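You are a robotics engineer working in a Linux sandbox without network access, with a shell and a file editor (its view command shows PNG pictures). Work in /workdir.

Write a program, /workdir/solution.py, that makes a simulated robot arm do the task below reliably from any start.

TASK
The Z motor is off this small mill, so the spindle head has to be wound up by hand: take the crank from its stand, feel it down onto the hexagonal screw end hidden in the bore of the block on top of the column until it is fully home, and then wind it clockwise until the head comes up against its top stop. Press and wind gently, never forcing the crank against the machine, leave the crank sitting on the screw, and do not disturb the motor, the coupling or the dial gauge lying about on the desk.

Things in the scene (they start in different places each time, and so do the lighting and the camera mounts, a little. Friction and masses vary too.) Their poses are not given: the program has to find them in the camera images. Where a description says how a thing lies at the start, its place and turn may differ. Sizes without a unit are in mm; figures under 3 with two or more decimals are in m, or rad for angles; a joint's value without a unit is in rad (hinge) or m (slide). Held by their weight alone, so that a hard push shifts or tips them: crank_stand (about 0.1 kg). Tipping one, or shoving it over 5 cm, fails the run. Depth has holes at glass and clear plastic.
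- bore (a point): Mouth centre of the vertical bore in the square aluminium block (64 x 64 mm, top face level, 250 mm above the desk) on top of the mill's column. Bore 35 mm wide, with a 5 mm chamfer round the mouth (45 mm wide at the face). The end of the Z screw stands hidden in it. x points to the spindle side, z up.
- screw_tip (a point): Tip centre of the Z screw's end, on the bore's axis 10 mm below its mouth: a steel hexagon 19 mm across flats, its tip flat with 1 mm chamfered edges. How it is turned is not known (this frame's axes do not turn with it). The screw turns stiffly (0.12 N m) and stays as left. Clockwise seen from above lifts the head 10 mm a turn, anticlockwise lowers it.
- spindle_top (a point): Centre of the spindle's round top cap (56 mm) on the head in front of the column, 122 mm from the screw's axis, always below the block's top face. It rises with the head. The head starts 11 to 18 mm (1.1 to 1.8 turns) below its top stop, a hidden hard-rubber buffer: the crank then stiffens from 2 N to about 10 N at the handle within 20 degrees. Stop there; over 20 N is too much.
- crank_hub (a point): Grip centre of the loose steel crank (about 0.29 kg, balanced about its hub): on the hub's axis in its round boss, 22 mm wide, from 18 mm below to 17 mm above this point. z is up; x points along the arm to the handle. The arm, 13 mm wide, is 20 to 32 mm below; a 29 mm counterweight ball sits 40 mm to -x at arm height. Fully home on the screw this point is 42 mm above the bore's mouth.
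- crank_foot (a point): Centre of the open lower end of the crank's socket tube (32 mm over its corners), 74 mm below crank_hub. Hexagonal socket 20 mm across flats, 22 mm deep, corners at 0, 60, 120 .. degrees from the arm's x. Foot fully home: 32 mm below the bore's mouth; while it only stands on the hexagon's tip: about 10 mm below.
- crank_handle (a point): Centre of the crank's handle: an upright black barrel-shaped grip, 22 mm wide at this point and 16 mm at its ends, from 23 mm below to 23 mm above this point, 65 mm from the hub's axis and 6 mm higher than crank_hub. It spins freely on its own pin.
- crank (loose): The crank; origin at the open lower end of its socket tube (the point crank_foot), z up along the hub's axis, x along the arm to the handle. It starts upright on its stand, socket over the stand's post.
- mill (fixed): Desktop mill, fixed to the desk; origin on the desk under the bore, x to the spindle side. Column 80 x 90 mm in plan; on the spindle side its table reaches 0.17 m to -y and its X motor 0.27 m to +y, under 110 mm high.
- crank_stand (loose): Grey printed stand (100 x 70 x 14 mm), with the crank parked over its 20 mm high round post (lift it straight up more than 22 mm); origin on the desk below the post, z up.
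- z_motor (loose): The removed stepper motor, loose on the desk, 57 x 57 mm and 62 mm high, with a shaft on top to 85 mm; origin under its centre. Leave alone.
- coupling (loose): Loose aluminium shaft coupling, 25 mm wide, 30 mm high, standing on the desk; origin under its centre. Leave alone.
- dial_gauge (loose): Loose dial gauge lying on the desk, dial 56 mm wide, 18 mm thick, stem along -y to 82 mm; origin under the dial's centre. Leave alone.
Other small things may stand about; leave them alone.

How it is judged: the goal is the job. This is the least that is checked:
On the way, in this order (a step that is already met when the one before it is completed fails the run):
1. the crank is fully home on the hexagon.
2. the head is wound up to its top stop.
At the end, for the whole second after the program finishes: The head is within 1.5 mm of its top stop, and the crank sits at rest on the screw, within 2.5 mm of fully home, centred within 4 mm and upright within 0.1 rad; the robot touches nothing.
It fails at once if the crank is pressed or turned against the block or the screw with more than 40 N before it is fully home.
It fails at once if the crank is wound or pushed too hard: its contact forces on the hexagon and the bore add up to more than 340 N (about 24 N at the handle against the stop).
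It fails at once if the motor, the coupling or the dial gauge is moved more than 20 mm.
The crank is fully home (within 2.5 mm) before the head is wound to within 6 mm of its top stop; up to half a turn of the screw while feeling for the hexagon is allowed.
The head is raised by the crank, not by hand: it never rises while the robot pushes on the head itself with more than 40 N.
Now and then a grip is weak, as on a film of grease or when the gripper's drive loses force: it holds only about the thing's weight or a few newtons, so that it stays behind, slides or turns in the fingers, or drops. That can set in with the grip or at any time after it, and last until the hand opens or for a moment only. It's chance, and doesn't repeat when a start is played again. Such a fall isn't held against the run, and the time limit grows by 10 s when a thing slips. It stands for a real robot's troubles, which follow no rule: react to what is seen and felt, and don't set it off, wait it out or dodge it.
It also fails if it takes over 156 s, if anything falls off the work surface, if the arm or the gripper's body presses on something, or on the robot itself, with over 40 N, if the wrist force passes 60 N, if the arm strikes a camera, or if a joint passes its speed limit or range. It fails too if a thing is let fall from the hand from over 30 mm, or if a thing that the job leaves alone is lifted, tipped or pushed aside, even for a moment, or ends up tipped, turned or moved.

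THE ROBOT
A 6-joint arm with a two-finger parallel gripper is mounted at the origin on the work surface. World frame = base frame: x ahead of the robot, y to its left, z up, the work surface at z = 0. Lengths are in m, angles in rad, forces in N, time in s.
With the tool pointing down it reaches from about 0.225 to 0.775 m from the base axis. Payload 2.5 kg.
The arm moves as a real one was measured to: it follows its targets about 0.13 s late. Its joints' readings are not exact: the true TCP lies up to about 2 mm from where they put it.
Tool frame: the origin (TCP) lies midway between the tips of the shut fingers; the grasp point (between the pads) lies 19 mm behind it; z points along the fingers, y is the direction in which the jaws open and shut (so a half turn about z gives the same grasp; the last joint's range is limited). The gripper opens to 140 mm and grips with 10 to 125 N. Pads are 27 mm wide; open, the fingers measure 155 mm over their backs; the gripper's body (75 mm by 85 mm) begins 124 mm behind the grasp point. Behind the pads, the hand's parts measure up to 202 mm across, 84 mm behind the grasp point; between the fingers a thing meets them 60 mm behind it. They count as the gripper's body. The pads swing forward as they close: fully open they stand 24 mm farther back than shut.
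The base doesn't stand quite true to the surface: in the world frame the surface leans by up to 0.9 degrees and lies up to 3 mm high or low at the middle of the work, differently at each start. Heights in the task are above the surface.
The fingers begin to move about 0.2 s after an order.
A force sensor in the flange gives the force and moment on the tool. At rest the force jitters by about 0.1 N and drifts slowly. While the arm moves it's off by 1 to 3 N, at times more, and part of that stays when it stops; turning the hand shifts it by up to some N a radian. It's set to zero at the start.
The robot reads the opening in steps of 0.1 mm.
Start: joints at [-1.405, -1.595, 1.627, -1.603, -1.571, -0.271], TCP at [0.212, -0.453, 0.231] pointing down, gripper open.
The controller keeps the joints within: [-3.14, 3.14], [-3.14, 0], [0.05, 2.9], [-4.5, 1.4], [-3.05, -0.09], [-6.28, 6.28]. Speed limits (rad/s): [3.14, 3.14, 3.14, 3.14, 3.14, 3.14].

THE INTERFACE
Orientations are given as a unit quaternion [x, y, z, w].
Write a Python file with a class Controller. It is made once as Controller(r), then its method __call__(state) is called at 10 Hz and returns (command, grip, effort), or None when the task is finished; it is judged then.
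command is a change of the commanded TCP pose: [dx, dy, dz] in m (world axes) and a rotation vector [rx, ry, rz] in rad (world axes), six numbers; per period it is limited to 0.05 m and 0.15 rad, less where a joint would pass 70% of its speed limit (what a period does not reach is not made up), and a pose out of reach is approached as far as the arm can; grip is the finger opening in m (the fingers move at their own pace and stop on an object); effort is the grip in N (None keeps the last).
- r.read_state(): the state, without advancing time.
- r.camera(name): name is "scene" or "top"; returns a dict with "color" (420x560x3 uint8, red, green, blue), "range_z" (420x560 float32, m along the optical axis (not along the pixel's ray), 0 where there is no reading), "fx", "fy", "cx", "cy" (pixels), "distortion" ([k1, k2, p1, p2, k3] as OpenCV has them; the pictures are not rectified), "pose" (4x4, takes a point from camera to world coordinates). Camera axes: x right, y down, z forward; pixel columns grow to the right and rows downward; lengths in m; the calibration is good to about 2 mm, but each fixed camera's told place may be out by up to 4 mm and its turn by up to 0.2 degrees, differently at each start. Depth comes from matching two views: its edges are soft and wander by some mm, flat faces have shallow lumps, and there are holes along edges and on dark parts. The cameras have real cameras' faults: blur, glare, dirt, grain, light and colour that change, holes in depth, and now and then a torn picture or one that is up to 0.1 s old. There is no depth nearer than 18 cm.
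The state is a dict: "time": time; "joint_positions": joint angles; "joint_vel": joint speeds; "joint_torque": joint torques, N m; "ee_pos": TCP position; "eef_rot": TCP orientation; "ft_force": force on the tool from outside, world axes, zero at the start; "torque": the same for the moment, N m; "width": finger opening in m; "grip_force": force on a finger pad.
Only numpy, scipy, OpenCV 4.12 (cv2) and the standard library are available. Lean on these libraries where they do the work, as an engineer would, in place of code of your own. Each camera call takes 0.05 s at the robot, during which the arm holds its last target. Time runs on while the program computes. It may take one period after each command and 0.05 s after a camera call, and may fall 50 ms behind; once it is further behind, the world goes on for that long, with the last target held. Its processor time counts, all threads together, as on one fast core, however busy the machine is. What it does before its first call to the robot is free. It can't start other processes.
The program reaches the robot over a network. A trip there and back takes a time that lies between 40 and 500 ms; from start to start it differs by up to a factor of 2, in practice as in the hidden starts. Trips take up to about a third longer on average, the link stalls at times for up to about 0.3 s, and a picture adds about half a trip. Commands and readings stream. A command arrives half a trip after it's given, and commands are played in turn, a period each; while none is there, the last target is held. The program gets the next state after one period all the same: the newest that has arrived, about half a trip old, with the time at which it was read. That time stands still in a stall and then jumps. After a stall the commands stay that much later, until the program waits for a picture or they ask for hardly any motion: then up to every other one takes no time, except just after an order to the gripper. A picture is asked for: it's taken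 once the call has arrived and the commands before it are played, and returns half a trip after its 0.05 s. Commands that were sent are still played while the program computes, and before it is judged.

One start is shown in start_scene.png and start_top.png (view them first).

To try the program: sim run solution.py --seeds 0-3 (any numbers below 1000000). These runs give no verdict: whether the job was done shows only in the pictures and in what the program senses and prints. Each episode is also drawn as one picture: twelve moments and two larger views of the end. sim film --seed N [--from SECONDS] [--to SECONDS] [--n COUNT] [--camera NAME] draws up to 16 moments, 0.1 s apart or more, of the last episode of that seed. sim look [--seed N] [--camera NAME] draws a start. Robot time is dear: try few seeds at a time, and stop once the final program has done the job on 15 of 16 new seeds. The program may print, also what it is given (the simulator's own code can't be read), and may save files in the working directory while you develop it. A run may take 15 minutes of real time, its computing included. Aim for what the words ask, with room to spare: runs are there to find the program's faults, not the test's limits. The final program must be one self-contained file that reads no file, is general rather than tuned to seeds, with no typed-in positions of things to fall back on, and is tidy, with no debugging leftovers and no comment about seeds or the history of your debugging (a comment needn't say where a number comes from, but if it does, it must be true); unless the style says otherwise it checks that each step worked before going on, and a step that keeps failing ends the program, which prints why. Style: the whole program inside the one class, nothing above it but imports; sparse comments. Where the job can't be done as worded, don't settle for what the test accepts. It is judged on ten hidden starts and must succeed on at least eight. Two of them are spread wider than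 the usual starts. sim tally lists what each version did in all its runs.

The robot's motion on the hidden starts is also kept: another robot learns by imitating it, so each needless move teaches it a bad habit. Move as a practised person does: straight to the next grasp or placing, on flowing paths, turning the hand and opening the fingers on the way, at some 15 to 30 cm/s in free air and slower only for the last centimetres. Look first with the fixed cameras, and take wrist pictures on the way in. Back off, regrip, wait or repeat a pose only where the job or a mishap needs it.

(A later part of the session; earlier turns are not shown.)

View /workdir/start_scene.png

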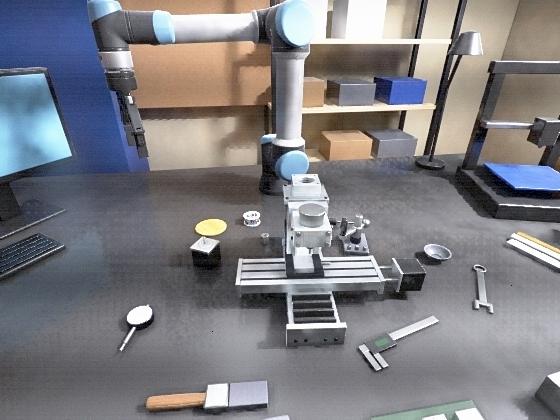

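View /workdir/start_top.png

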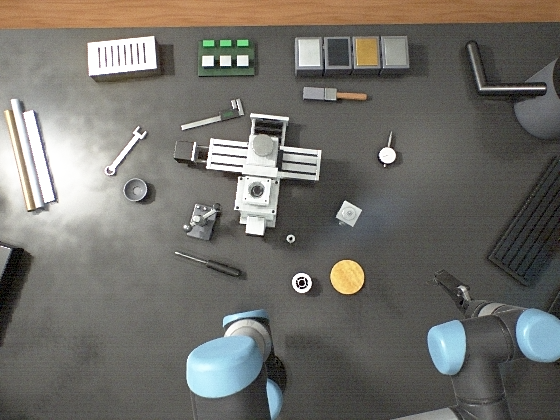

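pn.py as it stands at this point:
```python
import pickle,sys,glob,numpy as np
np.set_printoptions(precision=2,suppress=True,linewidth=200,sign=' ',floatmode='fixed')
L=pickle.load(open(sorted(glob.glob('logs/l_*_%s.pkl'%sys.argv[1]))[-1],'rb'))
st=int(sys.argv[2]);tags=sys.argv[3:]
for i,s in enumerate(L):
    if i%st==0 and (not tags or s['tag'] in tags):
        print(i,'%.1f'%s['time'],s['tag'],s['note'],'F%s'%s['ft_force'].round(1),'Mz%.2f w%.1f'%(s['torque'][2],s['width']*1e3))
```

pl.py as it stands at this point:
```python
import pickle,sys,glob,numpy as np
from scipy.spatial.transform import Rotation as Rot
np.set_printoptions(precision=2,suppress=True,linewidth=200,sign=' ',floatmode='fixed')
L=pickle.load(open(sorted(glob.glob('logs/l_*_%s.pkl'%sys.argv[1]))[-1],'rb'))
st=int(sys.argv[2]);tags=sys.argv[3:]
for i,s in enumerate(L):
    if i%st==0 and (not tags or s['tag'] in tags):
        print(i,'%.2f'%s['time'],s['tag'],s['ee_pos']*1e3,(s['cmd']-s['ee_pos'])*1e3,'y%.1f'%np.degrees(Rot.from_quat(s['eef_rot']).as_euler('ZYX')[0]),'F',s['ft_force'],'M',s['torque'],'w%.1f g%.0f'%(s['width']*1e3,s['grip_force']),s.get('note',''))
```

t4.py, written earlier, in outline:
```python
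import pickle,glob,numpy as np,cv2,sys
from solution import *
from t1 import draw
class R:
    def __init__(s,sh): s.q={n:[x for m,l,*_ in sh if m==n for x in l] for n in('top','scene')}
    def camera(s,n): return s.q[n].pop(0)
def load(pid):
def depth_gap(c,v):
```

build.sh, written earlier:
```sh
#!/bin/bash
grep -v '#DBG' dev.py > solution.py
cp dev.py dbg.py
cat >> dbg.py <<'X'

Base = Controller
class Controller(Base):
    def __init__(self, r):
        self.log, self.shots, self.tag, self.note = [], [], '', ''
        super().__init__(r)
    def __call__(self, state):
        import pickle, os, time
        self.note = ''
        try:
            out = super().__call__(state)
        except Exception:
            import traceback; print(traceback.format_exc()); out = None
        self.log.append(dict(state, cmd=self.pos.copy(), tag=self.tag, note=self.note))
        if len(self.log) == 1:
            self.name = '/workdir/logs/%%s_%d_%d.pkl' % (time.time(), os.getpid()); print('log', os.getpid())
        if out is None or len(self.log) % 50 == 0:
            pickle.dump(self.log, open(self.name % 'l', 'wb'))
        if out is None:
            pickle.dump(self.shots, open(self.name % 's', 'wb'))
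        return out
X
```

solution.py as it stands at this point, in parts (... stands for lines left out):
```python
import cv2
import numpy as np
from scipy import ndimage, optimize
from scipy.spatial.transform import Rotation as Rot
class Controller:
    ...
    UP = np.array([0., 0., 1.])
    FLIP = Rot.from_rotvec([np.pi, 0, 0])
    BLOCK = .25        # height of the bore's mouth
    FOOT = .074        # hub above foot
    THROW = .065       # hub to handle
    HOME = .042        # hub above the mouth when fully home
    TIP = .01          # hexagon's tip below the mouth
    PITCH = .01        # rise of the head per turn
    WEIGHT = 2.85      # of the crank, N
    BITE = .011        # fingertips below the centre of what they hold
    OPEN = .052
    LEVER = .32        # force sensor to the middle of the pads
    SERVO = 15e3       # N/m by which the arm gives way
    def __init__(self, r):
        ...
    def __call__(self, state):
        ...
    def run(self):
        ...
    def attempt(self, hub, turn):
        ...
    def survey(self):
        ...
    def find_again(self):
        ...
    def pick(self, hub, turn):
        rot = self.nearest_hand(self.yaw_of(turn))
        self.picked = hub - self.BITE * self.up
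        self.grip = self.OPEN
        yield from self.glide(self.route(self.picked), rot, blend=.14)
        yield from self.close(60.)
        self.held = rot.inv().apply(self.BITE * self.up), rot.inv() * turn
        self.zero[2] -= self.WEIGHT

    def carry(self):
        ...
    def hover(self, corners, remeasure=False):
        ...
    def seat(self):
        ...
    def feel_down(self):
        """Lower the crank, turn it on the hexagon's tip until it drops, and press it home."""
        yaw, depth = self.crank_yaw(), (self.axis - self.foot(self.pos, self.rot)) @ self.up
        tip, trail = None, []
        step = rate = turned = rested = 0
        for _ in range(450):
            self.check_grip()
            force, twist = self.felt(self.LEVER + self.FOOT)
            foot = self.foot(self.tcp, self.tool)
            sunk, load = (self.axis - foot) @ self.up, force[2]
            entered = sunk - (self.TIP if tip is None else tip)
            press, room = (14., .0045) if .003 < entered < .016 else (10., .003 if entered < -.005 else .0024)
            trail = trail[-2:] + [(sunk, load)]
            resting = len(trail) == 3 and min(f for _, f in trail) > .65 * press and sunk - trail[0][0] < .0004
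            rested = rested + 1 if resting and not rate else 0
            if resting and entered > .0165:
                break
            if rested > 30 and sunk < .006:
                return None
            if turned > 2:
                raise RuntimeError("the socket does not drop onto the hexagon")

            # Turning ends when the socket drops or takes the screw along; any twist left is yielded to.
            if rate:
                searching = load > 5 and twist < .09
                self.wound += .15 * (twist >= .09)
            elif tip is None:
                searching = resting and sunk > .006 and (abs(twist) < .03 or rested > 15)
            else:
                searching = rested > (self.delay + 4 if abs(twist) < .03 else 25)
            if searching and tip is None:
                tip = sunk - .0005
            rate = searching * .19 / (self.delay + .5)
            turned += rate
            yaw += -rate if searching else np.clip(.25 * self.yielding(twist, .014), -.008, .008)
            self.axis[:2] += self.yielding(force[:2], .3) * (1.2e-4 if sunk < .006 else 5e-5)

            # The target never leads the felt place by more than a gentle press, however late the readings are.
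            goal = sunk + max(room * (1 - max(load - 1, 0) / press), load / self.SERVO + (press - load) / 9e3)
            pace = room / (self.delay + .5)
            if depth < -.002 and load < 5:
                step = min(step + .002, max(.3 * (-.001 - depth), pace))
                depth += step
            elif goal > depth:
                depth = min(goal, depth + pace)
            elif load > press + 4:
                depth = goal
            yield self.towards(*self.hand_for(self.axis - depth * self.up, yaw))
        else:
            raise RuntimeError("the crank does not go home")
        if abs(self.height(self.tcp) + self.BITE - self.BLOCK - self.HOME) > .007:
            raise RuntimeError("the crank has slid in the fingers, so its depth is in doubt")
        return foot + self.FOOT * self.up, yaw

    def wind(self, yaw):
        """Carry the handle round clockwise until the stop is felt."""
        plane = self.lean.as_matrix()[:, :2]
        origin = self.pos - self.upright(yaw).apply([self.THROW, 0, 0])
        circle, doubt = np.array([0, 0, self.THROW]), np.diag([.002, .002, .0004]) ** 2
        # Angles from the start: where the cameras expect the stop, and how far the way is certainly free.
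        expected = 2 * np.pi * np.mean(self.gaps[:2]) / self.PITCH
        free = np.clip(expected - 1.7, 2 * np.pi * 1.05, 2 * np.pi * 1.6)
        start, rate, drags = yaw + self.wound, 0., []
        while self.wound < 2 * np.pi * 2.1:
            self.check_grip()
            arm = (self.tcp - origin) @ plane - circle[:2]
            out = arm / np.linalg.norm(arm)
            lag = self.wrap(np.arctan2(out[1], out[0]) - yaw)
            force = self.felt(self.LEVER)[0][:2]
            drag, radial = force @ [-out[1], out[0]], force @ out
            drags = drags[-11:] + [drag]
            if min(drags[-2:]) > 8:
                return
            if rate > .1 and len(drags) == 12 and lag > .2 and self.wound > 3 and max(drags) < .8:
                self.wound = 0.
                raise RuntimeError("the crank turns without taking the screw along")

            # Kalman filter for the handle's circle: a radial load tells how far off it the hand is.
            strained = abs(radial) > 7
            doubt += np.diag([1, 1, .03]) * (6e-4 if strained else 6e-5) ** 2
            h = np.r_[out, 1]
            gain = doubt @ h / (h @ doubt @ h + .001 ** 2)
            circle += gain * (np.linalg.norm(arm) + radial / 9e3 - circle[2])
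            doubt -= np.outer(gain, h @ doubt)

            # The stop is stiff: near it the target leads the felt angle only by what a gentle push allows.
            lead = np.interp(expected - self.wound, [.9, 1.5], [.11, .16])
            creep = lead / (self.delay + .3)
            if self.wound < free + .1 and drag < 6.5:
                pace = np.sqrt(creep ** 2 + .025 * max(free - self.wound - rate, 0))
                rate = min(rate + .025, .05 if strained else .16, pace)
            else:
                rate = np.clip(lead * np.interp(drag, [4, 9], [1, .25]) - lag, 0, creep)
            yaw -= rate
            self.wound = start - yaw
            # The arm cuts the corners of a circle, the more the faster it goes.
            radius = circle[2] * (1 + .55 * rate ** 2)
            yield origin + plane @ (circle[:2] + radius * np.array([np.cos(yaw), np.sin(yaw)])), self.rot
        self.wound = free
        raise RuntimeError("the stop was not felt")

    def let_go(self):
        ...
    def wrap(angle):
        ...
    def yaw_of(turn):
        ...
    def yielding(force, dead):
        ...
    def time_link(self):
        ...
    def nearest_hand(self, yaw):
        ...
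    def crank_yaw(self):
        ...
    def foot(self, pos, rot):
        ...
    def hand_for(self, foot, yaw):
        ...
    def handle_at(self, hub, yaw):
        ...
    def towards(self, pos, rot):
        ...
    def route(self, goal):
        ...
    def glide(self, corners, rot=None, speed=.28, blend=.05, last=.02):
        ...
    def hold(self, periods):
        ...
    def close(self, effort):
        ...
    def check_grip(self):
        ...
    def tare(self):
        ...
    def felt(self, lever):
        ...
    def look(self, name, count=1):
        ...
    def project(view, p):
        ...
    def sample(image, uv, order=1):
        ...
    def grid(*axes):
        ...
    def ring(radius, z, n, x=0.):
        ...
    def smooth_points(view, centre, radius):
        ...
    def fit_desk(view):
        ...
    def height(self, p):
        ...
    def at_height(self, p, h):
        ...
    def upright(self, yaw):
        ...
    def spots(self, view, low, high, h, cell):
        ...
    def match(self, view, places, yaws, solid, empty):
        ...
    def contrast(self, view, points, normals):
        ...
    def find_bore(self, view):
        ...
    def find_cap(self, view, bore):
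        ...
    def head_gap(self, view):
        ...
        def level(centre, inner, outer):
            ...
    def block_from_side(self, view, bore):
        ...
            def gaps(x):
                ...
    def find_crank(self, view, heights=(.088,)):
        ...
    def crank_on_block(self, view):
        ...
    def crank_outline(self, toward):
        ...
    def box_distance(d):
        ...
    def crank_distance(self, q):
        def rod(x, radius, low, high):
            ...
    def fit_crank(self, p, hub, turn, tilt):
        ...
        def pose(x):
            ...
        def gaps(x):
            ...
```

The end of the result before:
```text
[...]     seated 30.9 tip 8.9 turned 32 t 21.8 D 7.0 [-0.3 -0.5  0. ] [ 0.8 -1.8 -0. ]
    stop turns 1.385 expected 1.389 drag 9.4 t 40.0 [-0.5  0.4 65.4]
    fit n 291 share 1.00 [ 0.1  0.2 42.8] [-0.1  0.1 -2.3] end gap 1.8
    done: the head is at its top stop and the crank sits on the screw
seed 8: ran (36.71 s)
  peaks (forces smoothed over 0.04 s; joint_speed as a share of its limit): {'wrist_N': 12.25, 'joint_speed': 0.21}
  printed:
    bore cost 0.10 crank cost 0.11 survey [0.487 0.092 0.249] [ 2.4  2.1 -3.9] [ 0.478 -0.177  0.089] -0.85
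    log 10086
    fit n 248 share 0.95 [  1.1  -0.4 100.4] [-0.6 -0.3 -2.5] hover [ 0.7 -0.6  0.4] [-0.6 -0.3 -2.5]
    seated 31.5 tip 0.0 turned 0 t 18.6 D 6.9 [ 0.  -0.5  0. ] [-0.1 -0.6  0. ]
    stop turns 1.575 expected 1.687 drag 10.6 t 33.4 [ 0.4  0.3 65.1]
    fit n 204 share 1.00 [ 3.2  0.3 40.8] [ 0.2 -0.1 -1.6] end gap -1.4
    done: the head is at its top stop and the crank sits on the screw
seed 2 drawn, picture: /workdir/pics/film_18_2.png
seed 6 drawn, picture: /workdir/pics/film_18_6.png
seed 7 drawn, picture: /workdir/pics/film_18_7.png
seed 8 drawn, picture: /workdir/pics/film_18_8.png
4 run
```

```bash
cd /workdir; cat > pk.py <<'E'
import pickle,sys,glob,numpy as np,itertools,re
for pid in sys.argv[1:]:
    L=pickle.load(open(sorted(glob.glob('logs/l_*_%s.pkl'%pid))[-1],'rb'));o=[]
    idx=0;F0=np.zeros(3)
    for t,g in itertools.groupby(L,key=lambda s:s['tag']):
        g=list(g)
        if t in('close','seat'): F0=g[0]['ft_force']
        if t=='wind': F0=L[idx-4]['ft_force']
        d=np.array([s['ft_force']-F0 for s in g]);idx+=len(g)
        x=''
        if t=='wind': x=' rad %.1f'%max(abs(float(re.search(r'rad (\S+)',s['note'])[1])) for s in g if s['note'])
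        o.append('%s %.1fs xy%.0f z%.0f%s'%(t,len(g)/10,np.hypot(d[:,0],d[:,1]).max(),abs(d[:,2]).max(),x))
    print(pid,' | '.join(o))
E
python3 pk.py 10081 10084 10082 10086; python3 pn.py 10084 3 seat | cut -c1-120;  python3 pn.py 10082 1 wind leave| tail -26 | head -20
```

View /workdir/pics/film_18_6.png

```text
10081 go 4.2s xy3 z2 | close 0.9s xy2 z1 | carry 2.9s xy2 z5 | seat 12.1s xy3 z10 | shift 2.1s xy4 z20 | wind 18.0s xy8 z6 rad 4.4 | leave 1.3s xy14 z1
10084 go 2.3s xy2 z1 | close 1.0s xy1 z0 | carry 3.4s xy3 z4 | seat 13.1s xy5 z11 | shift 2.1s xy4 z24 | wind 24.1s xy9 z5 rad 3.8 | leave 1.3s xy11 z5
10082 go 2.4s xy4 z1 | close 0.9s xy2 z10 | carry 3.5s xy2 z5 | seat 12.4s xy3 z17 | shift 2.0s xy5 z23 | wind 16.2s xy7 z5 rad 3.3 | leave 1.3s xy10 z1
10086 go 2.5s xy4 z1 | close 0.9s xy2 z1 | carry 3.2s xy3 z12 | seat 9.9s xy2 z11 | shift 2.0s xy2 z13 | wind 12.8s xy10 z4 rad 4.6 | leave 1.3s xy12 z5
69 10.1 seat sunk -25.6 depth -14.2 turned 0 yaw -45.3 f [-0.  -0.1 -0.1] tw 0.01 ax [0. 0.] D 8.0 F[-1.10 -1.00 -2.40] 
72 10.3 seat sunk -25.6 depth -5.5 turned 0 yaw -45.3 f [-0.  -0.1 -0.4] tw 0.00 ax [0. 0.] D 8.0 F[-1.00 -0.90 -2.70] M
75 10.7 seat sunk -22.5 depth -2.6 turned 0 yaw -45.4 f [-0.1 -0.   0.5] tw -0.02 ax [0. 0.] D 8.0 F[-1.60 -0.70 -1.80] 
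78 11.0 seat sunk -10.0 depth -1.7 turned 0 yaw -46.4 f [-0.1  0.   0.3] tw -0.03 ax [0. 0.] D 8.0 F[-1.90 -0.30 -2.00] 
81 11.3 seat sunk -4.4 depth -1.4 turned 0 yaw -47.3 f [-0.1  0.   0. ] tw -0.04 ax [0. 0.] D 8.0 F[-1.10  0.20 -2.20] M
84 11.6 seat sunk -1.9 depth -0.3 turned 0 yaw -47.8 f [-0.1  0.1  0. ] tw -0.03 ax [0. 0.] D 8.0 F[-0.90 -0.30 -2.20] M
87 11.9 seat sunk -1.5 depth 0.8 turned 0 yaw -48.2 f [-0.1  0.   0.4] tw -0.03 ax [0. 0.] D 8.0 F[-1.10  0.20 -1.90] Mz
90 12.2 seat sunk -0.9 depth 1.8 turned 0 yaw -48.7 f [-0.1  0.1  0. ] tw -0.02 ax [0. 0.] D 8.0 F[-1.20  0.30 -2.20] Mz
93 12.5 seat sunk 0.3 depth 2.9 turned 0 yaw -49.0 f [-0.2  0.   0.7] tw -0.02 ax [0. 0.] D 8.0 F[-1.30  0.10 -1.60] Mz-
96 12.8 seat sunk 1.1 depth 3.9 turned 0 yaw -49.0 f [-0.1  0.   0.2] tw -0.01 ax [0. 0.] D 8.0 F[-1.20 -0.30 -2.10] Mz0
99 13.0 seat sunk 1.9 depth 4.9 turned 0 yaw -49.5 f [-0.1  0.1 -0.4] tw -0.03 ax [0. 0.] D 8.0 F[-0.90  0.40 -2.70] Mz-
102 13.4 seat sunk 3.2 depth 6.0 turned 0 yaw -49.8 f [-0.1  0.  -0.2] tw -0.02 ax [0. 0.] D 8.0 F[-0.90 -0.00 -2.50] Mz
105 13.7 seat sunk 4.3 depth 7.1 turned 0 yaw -49.9 f [-0.1  0.  -0. ] tw -0.02 ax [0. 0.] D 8.0 F[-1.10 -0.60 -2.30] Mz
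108 14.0 seat sunk 5.3 depth 7.8 turned 0 yaw -50.2 f [-0.1  0.1 -0.1] tw -0.02 ax [0. 0.] D 8.0 F[-1.20  0.10 -2.40] Mz
111 14.3 seat sunk 6.3 depth 8.3 turned 0 yaw -50.5 f [-0.1  0.1 -0.1] tw -0.02 ax [0. 0.] D 8.0 F[-1.30  0.20 -2.40] Mz
114 14.6 seat sunk 7.3 depth 9.2 turned 0 yaw -51.2 f [-0.1  0.1  0.2] tw -0.03 ax [0. 0.] D 8.0 F[-1.40  0.20 -2.10] Mz
117 14.9 seat sunk 8.0 depth 10.0 turned 0 yaw -51.9 f [-0.1  0.1  0.6] tw -0.02 ax [0. 0.] D 8.0 F[-1.10  0.10 -1.70] M
120 15.2 seat sunk 8.5 depth 10.9 turned 0 yaw -52.5 f [-0.1  0.1  0.7] tw -0.03 ax [0. 0.] D 8.0 F[-0.60  0.50 -1.60] M
123 15.5 seat sunk 9.2 depth 11.3 turned 0 yaw -52.9 f [-0.4  0.1  2.5] tw -0.03 ax [-0.  0.] D 8.0 F[-1.30  0.30  0.20]
126 15.7 seat sunk 9.6 depth 11.3 turned 0 yaw -53.4 f [-0.9 -0.   5.7] tw -0.03 ax [-0.1 -0. ] D 8.0 F[-1.70  0.40  3.5
129 16.1 seat sunk 10.2 depth 11.3 turned 0 yaw -54.2 f [-1.5  0.2 11.1] tw -0.04 ax [-0.2  0. ] D 8.0 F[-2.40  0.40  8.
132 16.4 seat sunk 11.2 depth 11.9 turned 1 yaw -56.3 f [1.7 2.6 3.2] tw -0.04 ax [-0.1  0.3] D 8.0 F[ 0.50  2.80  0.90]
135 16.6 seat sunk 11.2 depth 12.7 turned 1 yaw -56.9 f [1.9 2.7 2.7] tw -0.03 ax [0.2 0.6] D 8.0 F[ 1.20  2.60  0.40] M
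138 17.0 seat sunk 11.2 depth 13.4 turned 1 yaw -56.9 f [2.5 3.1 2.1] tw 0.01 ax [0.5 1.1] D 8.0 F[ 1.60  2.90 -0.20] Mz
141 17.3 seat sunk 11.6 depth 13.4 turned 1 yaw -56.8 f [2.1 2.7 4.5] tw -0.02 ax [0.8 1.5] D 8.0 F[ 1.20  3.20  2.20] M
144 17.6 seat sunk 12.4 depth 13.7 turned 1 yaw -57.9 f [1.4 1.8 5.2] tw -0.05 ax [1.  1.8] D 8.0 F[ 0.70  2.00  2.90] M
147 17.9 seat sunk 13.0 depth 15.0 turned 1 yaw -59.3 f [-0.3  0.3  7.2] tw -0.06 ax [1.1 1.9] D 8.0 F[-0.70  0.70  4.90
150 18.1 seat sunk 13.1 depth 15.7 turned 1 yaw -60.6 f [-1.1 -0.4  6.8] tw -0.07 ax [1.  1.8] D 8.0 F[-2.10  0.00  4.50
153 18.5 seat sunk 13.7 depth 16.8 turned 1 yaw -61.9 f [-1.4 -0.8  5.5] tw -0.04 ax [0.8 1.7] D 8.0 F[-2.20 -0.60  3.20
156 18.8 seat sunk 15.3 depth 18.4 turned 1 yaw -62.8 f [-0.5 -0.6  3.5] tw -0.03 ax [0.7 1.7] D 8.0 F[-0.80 -0.60  1.20
159 19.1 seat sunk 16.1 depth 20.0 turned 1 yaw -63.0 f [ 0.5 -0.1  1. ] tw -0.02 ax [0.7 1.7] D 8.0 F[-0.20 -0.00 -1.20
162 19.4 seat sunk 17.3 depth 21.6 turned 1 yaw -63.7 f [1.  0.2 1. ] tw -0.02 ax [0.8 1.7] D 8.0 F[ 0.90  0.30 -1.20] M
165 19.7 seat sunk 18.8 depth 23.2 turned 1 yaw -63.7 f [1.2 0.3 1.3] tw -0.01 ax [0.9 1.7] D 8.0 F[ 1.10  0.50 -1.00] M
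168 20.0 seat sunk 20.4 depth 24.6 turned 1 yaw -63.8 f [1.1 0.3 1.4] tw -0.02 ax [1.1 1.7] D 8.0 F[ 0.60  0.50 -0.90] M
171 20.1 seat sunk 21.4 depth 25.7 turned 1 yaw -64.4 f [1.  0.4 1.5] tw -0.03 ax [1.2 1.8] D 8.0 F[ 0.80  1.20 -0.80] M
174 20.6 seat sunk 23.5 depth 27.3 turned 1 yaw -64.6 f [0.5 0.2 1.5] tw -0.02 ax [1.2 1.8] D 8.0 F[-0.20 -0.10 -0.80] M
177 20.8 seat sunk 24.8 depth 28.9 turned 1 yaw -64.9 f [0.3 0.1 0.7] tw -0.03 ax [1.3 1.8] D 8.0 F[-0.20  0.10 -1.60] M
180 21.1 seat sunk 26.2 depth 29.5 turned 1 yaw -64.9 f [ 0.1  0.  -0.1] tw -0.01 ax [1.3 1.8] D 8.0 F[-0.40 -0.20 -2.30
183 21.5 seat sunk 27.8 depth 30.0 turned 1 yaw -64.9 f [0.  0.  0.7] tw -0.01 ax [1.3 1.8] D 8.0 F[-0.30  0.10 -1.60] M
186 21.7 seat sunk 29.2 depth 30.8 turned 1 yaw -64.9 f [0.  0.1 0.5] tw -0.01 ax [1.3 1.8] D 8.0 F[-0.20  0.20 -1.80] M
189 22.1 seat sunk 29.7 depth 31.7 turned 1 yaw -65.3 f [0.  0.1 0.2] tw -0.02 ax [1.3 1.8] D 8.0 F[-0.30 -0.10 -2.10] M
192 22.4 seat sunk 30.4 depth 32.5 turned 1 yaw -65.4 f [-0.   0.   0.3] tw -0.02 ax [1.3 1.8] D 8.0 F[-0.50 -0.20 -2.00
195 22.7 seat sunk 30.9 depth 32.9 turned 1 yaw -65.5 f [-0.9 -0.2  4.7] tw -0.02 ax [1.2 1.8] D 8.0 F[-1.80 -0.10  2.50
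361 38.7 wind wound 494.3 lag 5.2 rate 0.015 drag 3.3 rad -0.2 c [-0.5  0.4 65.4] D 7.0 F[ 2.00 -4.00 -1.10] Mz-0.02 w20.1
362 38.8 wind wound 495.1 lag 5.2 rate 0.015 drag 3.3 rad -0.2 c [-0.5  0.4 65.4] D 7.0 F[ 2.00 -4.10 -0.90] Mz-0.02 w20.1
363 38.9 wind wound 496.0 lag 5.2 rate 0.015 drag 3.3 rad -0.2 c [-0.5  0.4 65.4] D 7.0 F[ 1.60 -4.20 -1.10] Mz-0.02 w20.1
364 38.9 wind wound 496.8 lag 5.4 rate 0.015 drag 3.3 rad -0.2 c [-0.5  0.4 65.4] D 7.0 F[ 1.30 -4.00 -1.90] Mz-0.02 w20.1
365 39.1 wind wound 497.7 lag 5.2 rate 0.015 drag 3.3 rad -0.3 c [-0.5  0.4 65.4] D 7.0 F[ 2.10 -4.10 -1.60] Mz-0.03 w20.1
366 39.2 wind wound 498.6 lag 5.3 rate 0.015 drag 3.4 rad -0.3 c [-0.5  0.4 65.4] D 7.0 F[ 1.80 -3.50 -0.90] Mz-0.02 w20.1
367 39.3 wind wound 499.4 lag 5.2 rate 0.015 drag 3.3 rad -0.2 c [-0.5  0.4 65.4] D 7.0 F[ 1.30 -4.00 -1.50] Mz-0.02 w20.1
368 39.3 wind wound 500.3 lag 5.4 rate 0.015 drag 3.3 rad -0.2 c [-0.5  0.4 65.4] D 7.0 F[ 1.40 -4.10 -1.20] Mz-0.03 w20.1
369 39.5 wind wound 501.2 lag 5.4 rate 0.015 drag 3.4 rad -0.2 c [-0.5  0.4 65.4] D 7.0 F[ 1.50 -4.10 -1.30] Mz-0.02 w20.1
370 39.5 wind wound 501.2 lag 5.5 rate 0.000 drag 5.0 rad -0.3 c [-0.5  0.4 65.4] D 7.0 F[ 2.30 -5.20 -1.70] Mz-0.04 w20.1
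371 39.6 wind wound 501.2 lag 4.9 rate 0.000 drag 5.8 rad -0.4 c [-0.5  0.4 65.4] D 7.0 F[ 2.50 -6.20 -1.60] Mz-0.06 w20.1
372 39.8 wind wound 501.2 lag 3.9 rate 0.000 drag 7.2 rad -0.3 c [-0.5  0.4 65.4] D 7.0 F[ 3.60 -7.50 -0.70] Mz-0.07 w20.1
373 39.8 wind wound 501.2 lag 3.4 rate 0.000 drag 8.1 rad -0.5 c [-0.5  0.4 65.4] D 7.0 F[ 4.40 -7.50 -1.10] Mz-0.08 w20.1
374 40.0 leave  F[ 4.40 -8.80 -0.80] Mz-0.11 w20.1
375 40.1 leave  F[ 5.90 -9.60 -0.30] Mz-0.12 w20.1
376 40.2 leave  F[ 6.50 -9.80 -1.40] Mz-0.12 w20.1
377 40.3 leave  F[ 6.50 -9.80 -0.90] Mz-0.13 w20.1
378 40.4 leave  F[  6.10 -10.00  -0.90] Mz-0.12 w20.1
379 40.5 leave  F[ 6.20 -9.80 -1.00] Mz-0.13 w20.1
380 40.6 leave  F[ 6.60 -9.80 -1.00] Mz-0.12 w20.1
```

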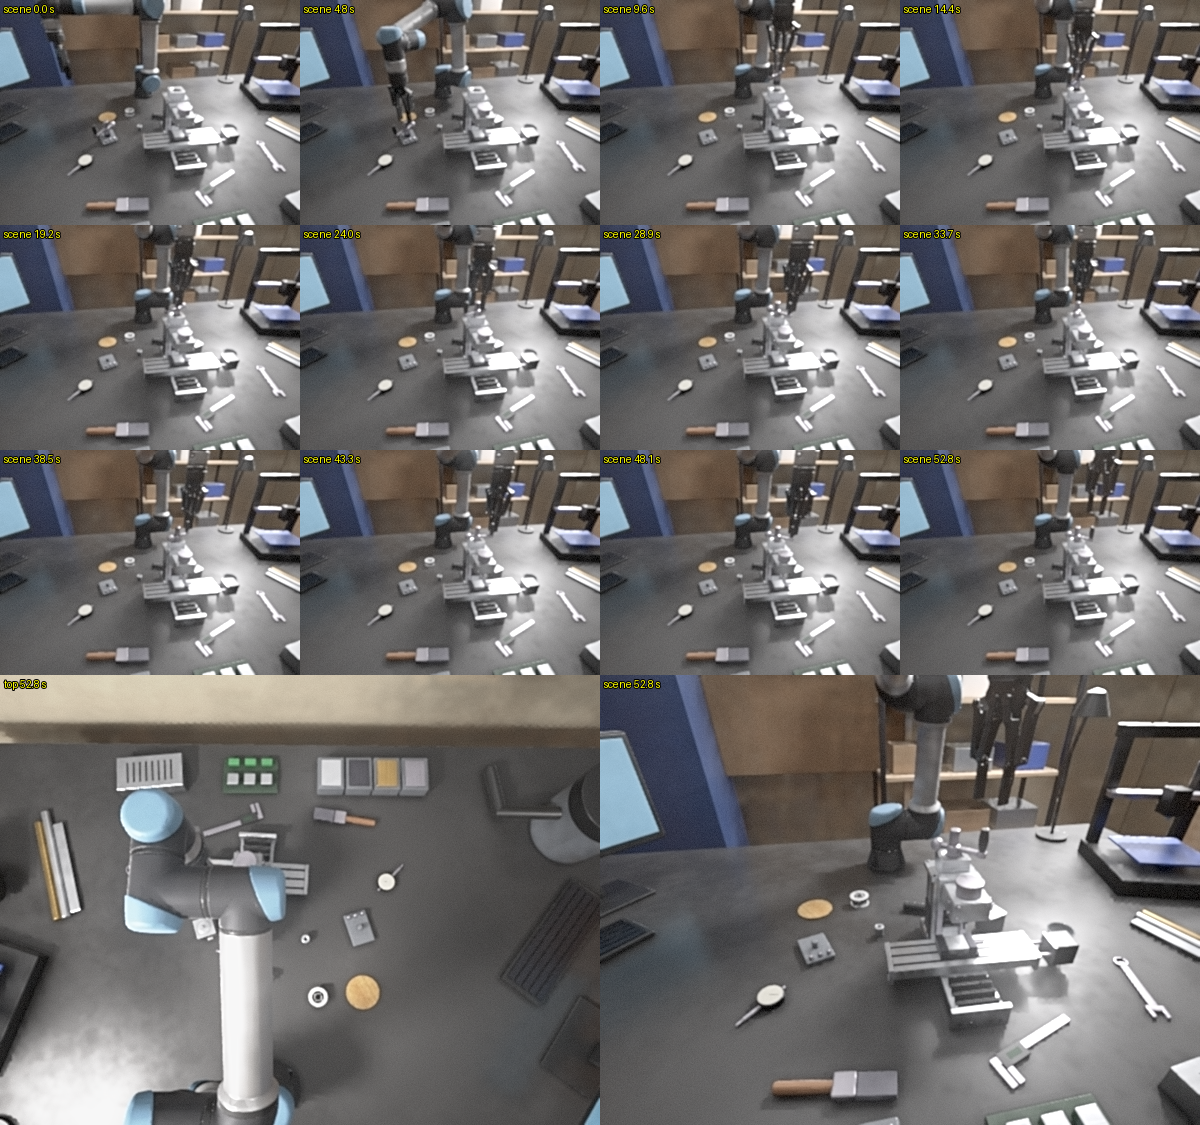

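```bash
cd /workdir; python3 pn.py 10084 1 seat shift | tail -32 | head -24 | cut -c1-140; python3 pl.py 10082 1 close; python3 pl.py 10086 1 carry | head -14
cat > t5.py <<'E'
from t4 import *
T=[]
for pid in sys.argv[1:]:
    c,sh=load(pid);v=c.look('top',2);hub,turn=c.find_crank(v)
    P=turn.apply(c.crank_outline(turn.inv().apply(v['eye']-hub))[0])+hub
    T.append(np.vstack([draw(c,v,sh[0][1][0]['color'],P,hub,32,5),draw(c,v,sh[0][1][1]['color'],c.bore+c.ring(.0225,0,24),c.bore,32,5)]))
while len(T)%4: T.append(T[0]*0)
cv2.imwrite('pics/a.png',np.vstack([np.hstack(T[i:i+4]) for i in range(0,len(T),4)]))
E
python3 t5.py 10081 10084 10082 10086
```

View /workdir/pics/a.png

```text
187 21.8 seat sunk 29.5 depth 31.1 turned 1 yaw -65.0 f [0.  0.  0.4] tw -0.02 ax [1.3 1.8] D 8.0 F[ 0.20 -0.20 -1.80] Mz0.00 w18.6
188 22.0 seat sunk 29.7 depth 31.4 turned 1 yaw -65.1 f [-0.   0.   0.4] tw -0.02 ax [1.3 1.8] D 8.0 F[ 0.10 -0.30 -1.90] Mz-0.01 w18.6
189 22.1 seat sunk 29.7 depth 31.7 turned 1 yaw -65.3 f [0.  0.1 0.2] tw -0.02 ax [1.3 1.8] D 8.0 F[-0.30 -0.10 -2.10] Mz-0.01 w18.6
190 22.2 seat sunk 29.8 depth 32.0 turned 1 yaw -65.3 f [0.  0.1 0.4] tw -0.02 ax [1.3 1.8] D 8.0 F[-0.70  0.10 -1.90] Mz0.00 w18.6
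191 22.3 seat sunk 30.1 depth 32.2 turned 1 yaw -65.3 f [-0.   0.1  0.4] tw -0.02 ax [1.3 1.8] D 8.0 F[-0.70  0.10 -1.80] Mz0.00 w18.6
192 22.4 seat sunk 30.4 depth 32.5 turned 1 yaw -65.4 f [-0.   0.   0.3] tw -0.02 ax [1.3 1.8] D 8.0 F[-0.50 -0.20 -2.00] Mz0.00 w18.6
193 22.5 seat sunk 30.6 depth 32.8 turned 1 yaw -65.4 f [0.  0.  0.1] tw -0.01 ax [1.3 1.8] D 8.0 F[-0.40  0.20 -2.10] Mz0.00 w18.6
194 22.6 seat sunk 30.9 depth 32.9 turned 1 yaw -65.4 f [-0.3 -0.1  2.3] tw -0.02 ax [1.3 1.8] D 8.0 F[-1.00 -0.10  0.00] Mz0.00 w18.6
195 22.7 seat sunk 30.9 depth 32.9 turned 1 yaw -65.5 f [-0.9 -0.2  4.7] tw -0.02 ax [1.2 1.8] D 8.0 F[-1.80 -0.10  2.50] Mz-0.00 w18.6
196 22.8 seat sunk 31.0 depth 32.9 turned 1 yaw -65.6 f [-1.5 -0.3  7.8] tw -0.02 ax [1.2 1.8] D 8.0 F[-2.20 -0.30  5.50] Mz-0.00 w18.6
197 22.9 seat sunk 31.1 depth 32.9 turned 1 yaw -65.7 f [-2.1 -0.4 11.1] tw -0.02 ax [1.1 1.7] D 8.0 F[-2.80 -0.30  8.80] Mz-0.00 w18.6
198 23.0 shift  F[-3.50 -0.20 11.90] Mz0.01 w18.6
199 23.1 shift  F[-3.70 -0.40 14.10] Mz0.02 w18.6
200 23.1 shift  F[-4.60 -0.50 16.50] Mz0.02 w18.6
201 23.3 shift  F[-4.80 -0.40 19.80] Mz0.03 w18.6
202 23.3 shift  F[-5.30 -0.70 20.80] Mz0.04 w18.6
203 23.5 shift  F[-4.80 -0.60 21.90] Mz0.03 w18.6
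204 23.5 shift  F[-4.90 -1.00 21.20] Mz0.05 w18.6
205 23.7 shift  F[-4.70 -0.70 21.00] Mz0.06 w18.6
206 23.8 shift  F[-4.50 -0.70 21.10] Mz0.07 w18.6
207 23.9 shift  F[-0.30  0.50 -0.00] Mz0.00 w34.7
208 23.9 shift  F[-0.00 -0.10 -0.50] Mz0.01 w41.0
209 24.0 shift  F[-0.60  0.50 -0.40] Mz0.01 w52.0
210 24.2 shift  F[-0.80  0.70 -0.10] Mz-0.01 w52.0
24 4.25 close [ 477.29 -374.40  119.00] [  0.53   0.23 -44.97] y-138.8 F [-0.01 -2.73 -0.84] M [-0.07 -0.01 -0.00] w52.0 g0 
25 4.34 close [ 477.73 -374.23  105.98] [  0.09   0.06 -31.95] y-138.8 F [-0.33 -2.27 -0.55] M [-0.07  0.02 -0.00] w52.0 g0 
26 4.47 close [ 477.80 -374.15   91.58] [  0.02  -0.03 -17.55] y-138.8 F [ 0.72 -1.85 -0.88] M [-0.07  0.02  0.01] w52.0 g0 
27 4.55 close [ 477.79 -374.12   84.45] [  0.03  -0.06 -10.43] y-138.8 F [-0.14 -1.95  0.28] M [-0.08  0.02  0.00] w52.0 g0 
28 4.67 close [ 477.76 -374.10   77.94] [ 0.06 -0.07 -3.92] y-138.8 F [-0.62 -2.31 -0.36] M [-0.07  0.01  0.00] w52.0 g0 
29 4.77 close [ 477.77 -374.11   75.26] [ 0.05 -0.06 -1.23] y-138.8 F [-0.75 -1.73  0.25] M [-0.08  0.02  0.00] w52.0 g0 
30 4.86 close [ 477.78 -374.13   74.29] [ 0.04 -0.05 -0.26] y-138.8 F [-0.53 -2.08  0.53] M [-0.08  0.02 -0.00] w52.0 g0 
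31 4.96 close [ 477.81 -374.15   74.07] [ 0.01 -0.03 -0.04] y-138.8 F [-0.34 -2.40  0.95] M [-0.08  0.01 -0.00] w46.0 g0 
32 5.07 close [ 477.80 -374.14   74.02] [ 0.02 -0.03  0.00] y-138.8 F [-1.57 -1.48  9.36] M [ 0.06  0.26 -0.01] w19.8 g34 
34 4.85 carry [ 479.15 -176.53   76.07] [-0.00  0.17  4.87] y-49.0 F [-0.21 -0.95 10.63] M [-0.18  0.75 -0.00] w18.8 g60 
35 4.95 carry [ 479.16 -176.54   76.22] [  0.03   0.19  14.73] y-49.0 F [-0.50 -0.13  4.66] M [ 0.03  0.59 -0.01] w18.8 g58 
36 5.07 carry [ 479.17 -176.55   76.22] [  0.09   0.22  29.72] y-49.0 F [-0.28 -0.03  5.04] M [ 0.03  0.58 -0.02] w18.8 g58 
37 5.13 carry [ 479.17 -176.55   76.22] [  0.18   0.24  49.72] y-49.0 F [-0.38 -0.05  5.06] M [ 0.03  0.59 -0.01] w18.8 g58 
38 5.25 carry [ 479.17 -176.55   76.23] [  0.30   0.27  74.72] y-49.0 F [-0.58 -0.19  5.14] M [ 0.03  0.58 -0.00] w18.8 g58 
39 5.37 carry [ 479.07 -176.48   76.34] [  0.52   0.23  99.60] y-49.0 F [ 0.22 -0.71 -2.33] M [-0.15  0.14 -0.02] w18.8 g58 
40 5.47 carry [ 478.80 -176.14   78.91] [  0.90  -0.08 122.03] y-49.0 F [ 1.44  0.14 -4.55] M [ 0.01 -0.01 -0.03] w18.8 g58 
41 5.57 carry [ 478.85 -176.14   86.46] [  0.98  -0.05 139.49] y-49.0 F [ 0.90  0.47 -4.40] M [-0.01 -0.01 -0.02] w18.8 g59 
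42 5.67 carry [ 478.99 -176.18   98.98] [   0.95    0.02  151.96] y-49.0 F [-0.17 -1.21 -5.64] M [ 0.00 -0.01 -0.01] w18.8 g58 
43 5.74 carry [ 479.13 -176.23  111.66] [   0.95    0.98  164.25] y-49.0 F [ 0.11 -0.31 -4.04] M [-0.01 -0.02 -0.02] w18.8 g58 
44 5.87 carry [ 479.47 -176.34  138.83] [   0.85    5.59  161.63] y-49.0 F [ 0.71  0.09 -3.56] M [ 0.06 -0.03 -0.02] w18.8 g59 
45 5.97 carry [ 479.77 -176.42  165.44] [   0.92   15.77  157.79] y-49.0 F [ 2.21 -1.18 -4.45] M [ 0.00 -0.01 -0.02] w18.8 g58 
46 6.04 carry [ 479.88 -176.42  182.05] [   1.34   32.76  159.28] y-49.0 F [-0.19 -1.27 -4.18] M [-0.00 -0.02 -0.01] w18.8 g58 
47 6.17 carry [ 480.04 -176.40  213.31] [   1.83   55.08  138.94] y-49.0 F [ 1.88  0.47 -3.51] M [-0.00 -0.01 -0.02] w18.8 g58
```

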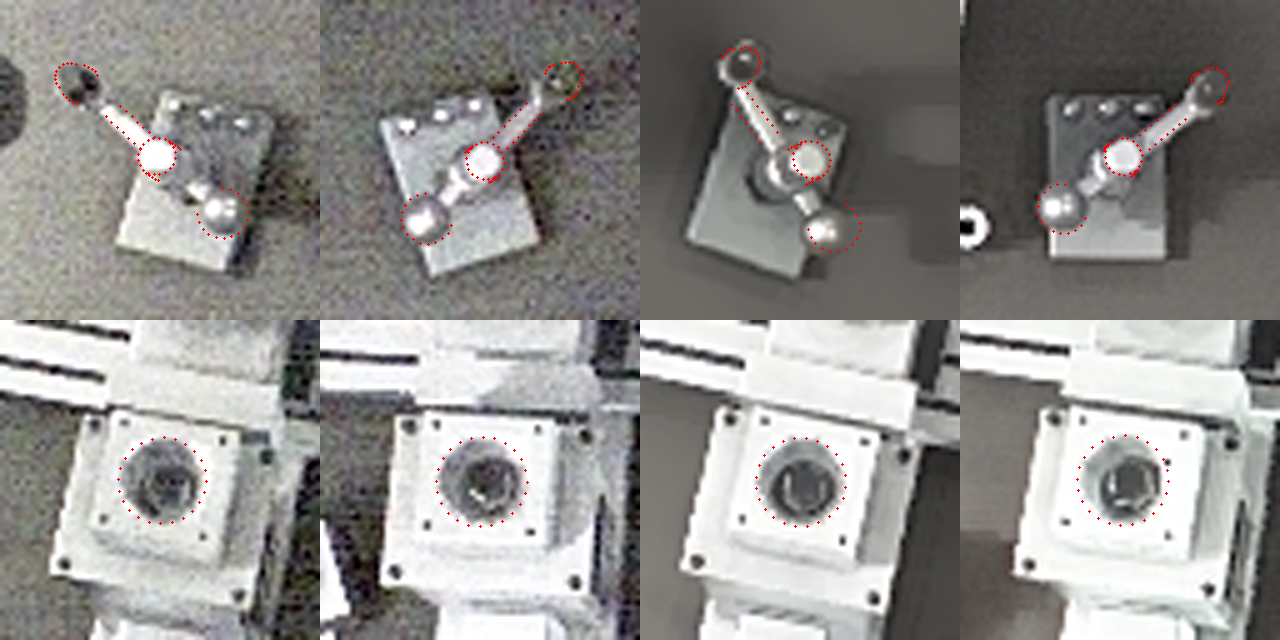

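```bash
cd /workdir; python3 - <<'E'
s=open('dev.py').read()
s=s.replace('''            entered = sunk - (self.TIP if tip is None else tip)
            press, room = (14., .0045) if .003 < entered < .016 else (10., .003 if entered < -.005 else .0024)
''','''            if sunk < .006 and abs(load) < 1.5 and np.linalg.norm(force[:2]) < .6:
                self.zero[[2, 5]] += .1 * np.array([load, twist])
            if tip is None and .006 < sunk < .024 and load > 4:
                tip = min(sunk, .014) if sunk < .02 else self.TIP
            entered = sunk - (tip or self.TIP - .001)
            press = 14. if .003 < entered < .016 else 10.
            if entered < .003:
                room = np.clip(-entered, .002, .0035)
            else:
                room = np.clip(.0215 - entered, .0013, .0045)
''')
s=s.replace("            elif tip is None:\n","            elif not turned:\n")
s=s.replace('''            if searching and tip is None:
                tip = sunk - .0005
''','')
s=s.replace('''            yaw += -rate if searching else np.clip(.25 * self.yielding(twist, .014), -.008, .008)
''','''            yaw -= rate
            if not searching and sunk > .006:
                yaw += np.clip(.25 * self.yielding(twist, .016), -.008, .008)
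''')
s=s.replace("        self.zero[2] -= self.WEIGHT\n","        self.zero[2] -= self.WEIGHT\n")
open('dev.py','w').write(s)
E
./build.sh; sim run dbg.py --seeds 9-16 | grep -v drawn | tee o.txt; python3 pk.py $(awk '$1=="log"{print $2}' o.txt); cat o.txt >> all.txt
```

```text
seed 9: ran (40.91 s)
  peaks (forces smoothed over 0.04 s; joint_speed as a share of its limit): {'wrist_N': 26.16, 'joint_speed': 0.23}
  printed:
    bore cost 0.09 crank cost 0.06 survey [ 0.602 -0.007  0.248] [-6.2  3.2 -0.1] [ 0.535 -0.24   0.088] -1.04
    log 13787
    fit n 510 share 1.00 [  1.9  -3.7 101.7] [-0.6  1.4  1.2] hover [ 0.9 -4.3  1.7] [-0.6  1.4  1.2]
    seated 30.5 tip 12.6 turned 0 t 22.1 D 8.0 [ 0.3 -0.2  0. ] [ 1.5  0.5 -0. ]
    stop turns 1.186 expected 1.182 drag 9.3 t 37.3 [-1.3 -0.5 65.2]
    fit n 361 share 1.00 [ 0.3  0.2 43.1] [ 0.3  0.2 -7.5] end gap 0.2
    done: the head is at its top stop and the crank sits on the screw
seed 10: ran (51.11 s)
  peaks (forces smoothed over 0.04 s; joint_speed as a share of its limit): {'wrist_N': 11.86, 'joint_speed': 0.28}
  printed:
    bore cost 0.07 crank cost 0.08 survey [ 0.521 -0.058  0.25 ] [2.8 3.  2.6] [0.408 0.213 0.09 ] -1.12
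    log 13790
    fit n 361 share 0.99 [  0.    1.7 100.5] [-0.2  0.9  1.4] hover [-1.1  2.5  0.5] [-0.2  0.9  1.4]
    seated 31.0 tip 9.4 turned 20 t 25.0 D 8.1 [0.9 0.7 0. ] [0.8 0.6 0. ]
    stop turns 1.319 expected 1.193 drag 8.9 t 47.4 [-0.9  0.3 65.2]
    fit n 248 share 0.99 [ 0.5  1.4 44.2] [ 0.   0.2 -5. ] end gap -0.1
    done: the head is at its top stop and the crank sits on the screw
seed 11: ran (42.04 s)
  peaks (forces smoothed over 0.04 s; joint_speed as a share of its limit): {'wrist_N': 11.96, 'joint_speed': 0.21}
  printed:
    bore cost 0.10 crank cost 0.10 survey [ 0.453 -0.036  0.248] [ 3.3 -3.4 -4.3] [ 0.537 -0.307  0.09 ] -0.14
    log 13789
    fit n 138 share 0.99 [ -1.6  -1.3 100.8] [ 0.3 -0.9 -0. ] hover [-1.3 -1.9  0.8] [ 0.3 -0.9 -0. ]
    seated 31.4 tip 9.6 turned 22 t 21.5 D 7.0 [ 1.1 -0.3  0. ] [ 1.3  1.7 -0. ]
    stop turns 1.482 expected 1.537 drag 10.1 t 38.6 [-0.5 -0.4 65.2]
    fit n 200 share 0.98 [ 0.8  0.6 45.2] [  0.1   0.  -10. ] end gap -0.7
    done: the head is at its top stop and the crank sits on the screw
seed 12: ran (53.84 s, 0.05 s of it while the program computed)
  peaks (forces smoothed over 0.04 s; joint_speed as a share of its limit): {'wrist_N': 12.5, 'joint_speed': 0.23}
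  printed:
    bore cost 0.10 crank cost 0.12 survey [ 0.524 -0.025  0.246] [-3.3 -1.1  0.9] [0.556 0.229 0.082] -0.7
    log 13793
    fit n 375 share 1.00 [ 1.2  5.7 99.4] [-3.2  0.  -2. ] hover [ 2.4  5.2 -0.6] [-3.2  0.  -2. ]
    seated 32.3 tip 11.4 turned 37 t 32.0 D 8.2 [1.9 2.3 0. ] [-1.7 -1.9 -0. ]
    stop turns 1.234 expected 1.138 drag 9.2 t 50.1 [ 1.7  2.  65.6]
    fit n 294 share 1.00 [ 0.2  0.5 41.6] [ 0.3  0.6 -4. ] end gap 0.8
    done: the head is at its top stop and the crank sits on the screw
seed 13: ran (51.08 s, 0.05 s of it while the program computed)
  peaks (forces smoothed over 0.04 s; joint_speed as a share of its limit): {'wrist_N': 11.17, 'joint_speed': 0.27}
  printed:
    bore cost 0.11 crank cost 0.07 survey [0.473 0.065 0.252] [-6.  -0.5 -3.1] [ 0.459 -0.295  0.09 ] 0.2
    log 14716
    fit n 256 share 0.97 [ 1.9 -1.2 99.9] [ 0.1  0.6 -5.3] hover [ 1.3 -0.9 -0.1] [ 0.1  0.6 -5.3]
    seated 33.1 tip 11.2 turned 30 t 26.1 D 7.1 [ 1.5 -1.9  0. ] [ 1.2 -0.8  0. ]
    stop turns 1.745 expected 1.718 drag 9.9 t 47.6 [-0.7  0.4 65.5]
    fit n 185 share 0.98 [ 1.8 -1.  41.1] [ 0.2 -0.1  6.6] end gap 1.4
    done: the head is at its top stop and the crank sits on the screw
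seed 14: ran (38.1 s, 0.06 s of it while the program computed)
  peaks (forces smoothed over 0.04 s; joint_speed as a share of its limit): {'wrist_N': 31.64, 'joint_speed': 0.38}
  printed:
    bore cost 0.07 crank cost 0.12 survey [ 0.54  -0.053  0.251] [ 0.5 -2.9 -4.9] [0.499 0.38  0.088] 1.24
    log 14719
    fit n 349 share 1.00 [-6.2  1.6 96.3] [  0.4   0.9 -14.4] hover [-5.6  1.  -3.7] [  0.4   0.9 -14.4]
    seated 31.0 tip 14.0 turned 0 t 20.3 D 6.1 [-1.4 -0.2  0. ] [ 3.9 -2.   0. ]
    stop turns 1.355 expected 1.434 drag 10.7 t 34.7 [ 0.  -0.8 65.4]
    fit n 325 share 1.00 [-2.4 -1.8 43.7] [ 0.7 -0.2 -4.1] end gap 1.6
    done: the head is at its top stop and the crank sits on the screw
seed 15: ran (53.78 s, 0.07 s of it while the program computed)
  peaks (forces smoothed over 0.04 s; joint_speed as a share of its limit): {'wrist_N': 12.88, 'joint_speed': 0.2}
  printed:
    bore cost 0.07 crank cost 0.12 survey [ 0.45  -0.007  0.246] [-0.8 -3.3 -2. ] [ 0.388 -0.344  0.08 ] -0.71
    log 15140
    fit n 262 share 0.99 [  0.8  -1.2 100.7] [-1.9  0.5 -4. ] hover [0.9 0.1 0.7] [-1.9  0.5 -4. ]
    seated 31.8 tip 10.1 turned 33 t 23.7 D 7.7 [-0.7  0.1  0. ] [-1.2 -0.4 -0. ]
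    stop turns 1.678 expected 1.527 drag 9.5 t 50.3 [ 1.6  1.2 65.3]
    fit n 254 share 1.00 [ 0.7 -1.6 43.8] [ 0.1  0.1 -4.9] end gap 0.1
    done: the head is at its top stop and the crank sits on the screw
seed 16: ran (54.23 s, 0.14 s of it while the program computed)
  peaks (forces smoothed over 0.04 s; joint_speed as a share of its limit): {'wrist_N': 11.4, 'joint_speed': 0.47}
  printed:
    bore cost 0.08 crank cost 0.09 survey [ 0.583 -0.036  0.253] [ 4.1  5.6 -6.4] [0.51  0.2   0.092] 0.72
    log 15350
    fit n 464 share 1.00 [6.000e-01 1.000e-01 1.006e+02] [ 2.3 -0.1  1.1] hover [ 0.4 -0.7  0.6] [ 2.3 -0.1  1.1]
    seated 31.7 tip 10.7 turned 35 t 27.6 D 7.0 [0.2 1.  0. ] [-0.3  1.6 -0. ]
    stop turns 1.799 expected 1.737 drag 9.1 t 50.7 [-0.1 -1.6 65.4]
    fit n 352 share 1.00 [ 0.7  0.2 42.3] [-0.   0.3  3.2] end gap 0.6
    done: the head is at its top stop and the crank sits on the screw
8 run
13787 go 2.5s xy3 z2 | close 1.0s xy5 z1 | carry 3.0s xy4 z5 | seat 12.5s xy2 z11 | shift 2.2s xy6 z28 | wind 12.9s xy7 z4 rad 5.4 | leave 1.3s xy11 z1
13790 go 3.6s xy3 z2 | close 1.2s xy3 z1 | carry 3.3s xy4 z5 | seat 13.8s xy6 z13 | shift 2.1s xy2 z13 | wind 20.3s xy8 z2 rad 3.9 | leave 1.3s xy12 z3
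13789 go 2.4s xy3 z2 | close 1.0s xy2 z1 | carry 3.2s xy3 z5 | seat 12.2s xy3 z15 | shift 2.0s xy3 z14 | wind 15.1s xy8 z3 rad 2.0 | leave 1.3s xy12 z3
13793 go 4.2s xy3 z2 | close 1.1s xy2 z2 | carry 3.1s xy3 z4 | seat 20.4s xy4 z15 | shift 2.1s xy3 z12 | wind 16.1s xy10 z8 rad 9.5 | leave 1.3s xy13 z2
14716 go 2.5s xy3 z1 | close 0.9s xy2 z1 | carry 3.5s xy4 z5 | seat 16.6s xy2 z12 | shift 2.1s xy4 z11 | wind 19.4s xy8 z6 rad 5.4 | leave 1.3s xy11 z3
14719 go 4.2s xy3 z2 | close 0.8s xy1 z1 | carry 3.8s xy2 z5 | seat 9.3s xy3 z14 | shift 1.9s xy8 z34 | wind 12.5s xy9 z3 rad 2.1 | leave 1.3s xy11 z1
15140 go 1.9s xy2 z2 | close 0.9s xy8 z4 | carry 3.5s xy4 z5 | seat 14.6s xy4 z14 | shift 2.0s xy2 z14 | wind 24.6s xy10 z8 rad 9.7 | leave 1.3s xy11 z6
15350 go 3.7s xy5 z2 | close 0.8s xy1 z1 | carry 3.1s xy3 z5 | seat 17.5s xy3 z12 | shift 2.0s xy2 z10 | wind 21.1s xy9 z5 rad 3.2 | leave 1.3s xy12 z3
```

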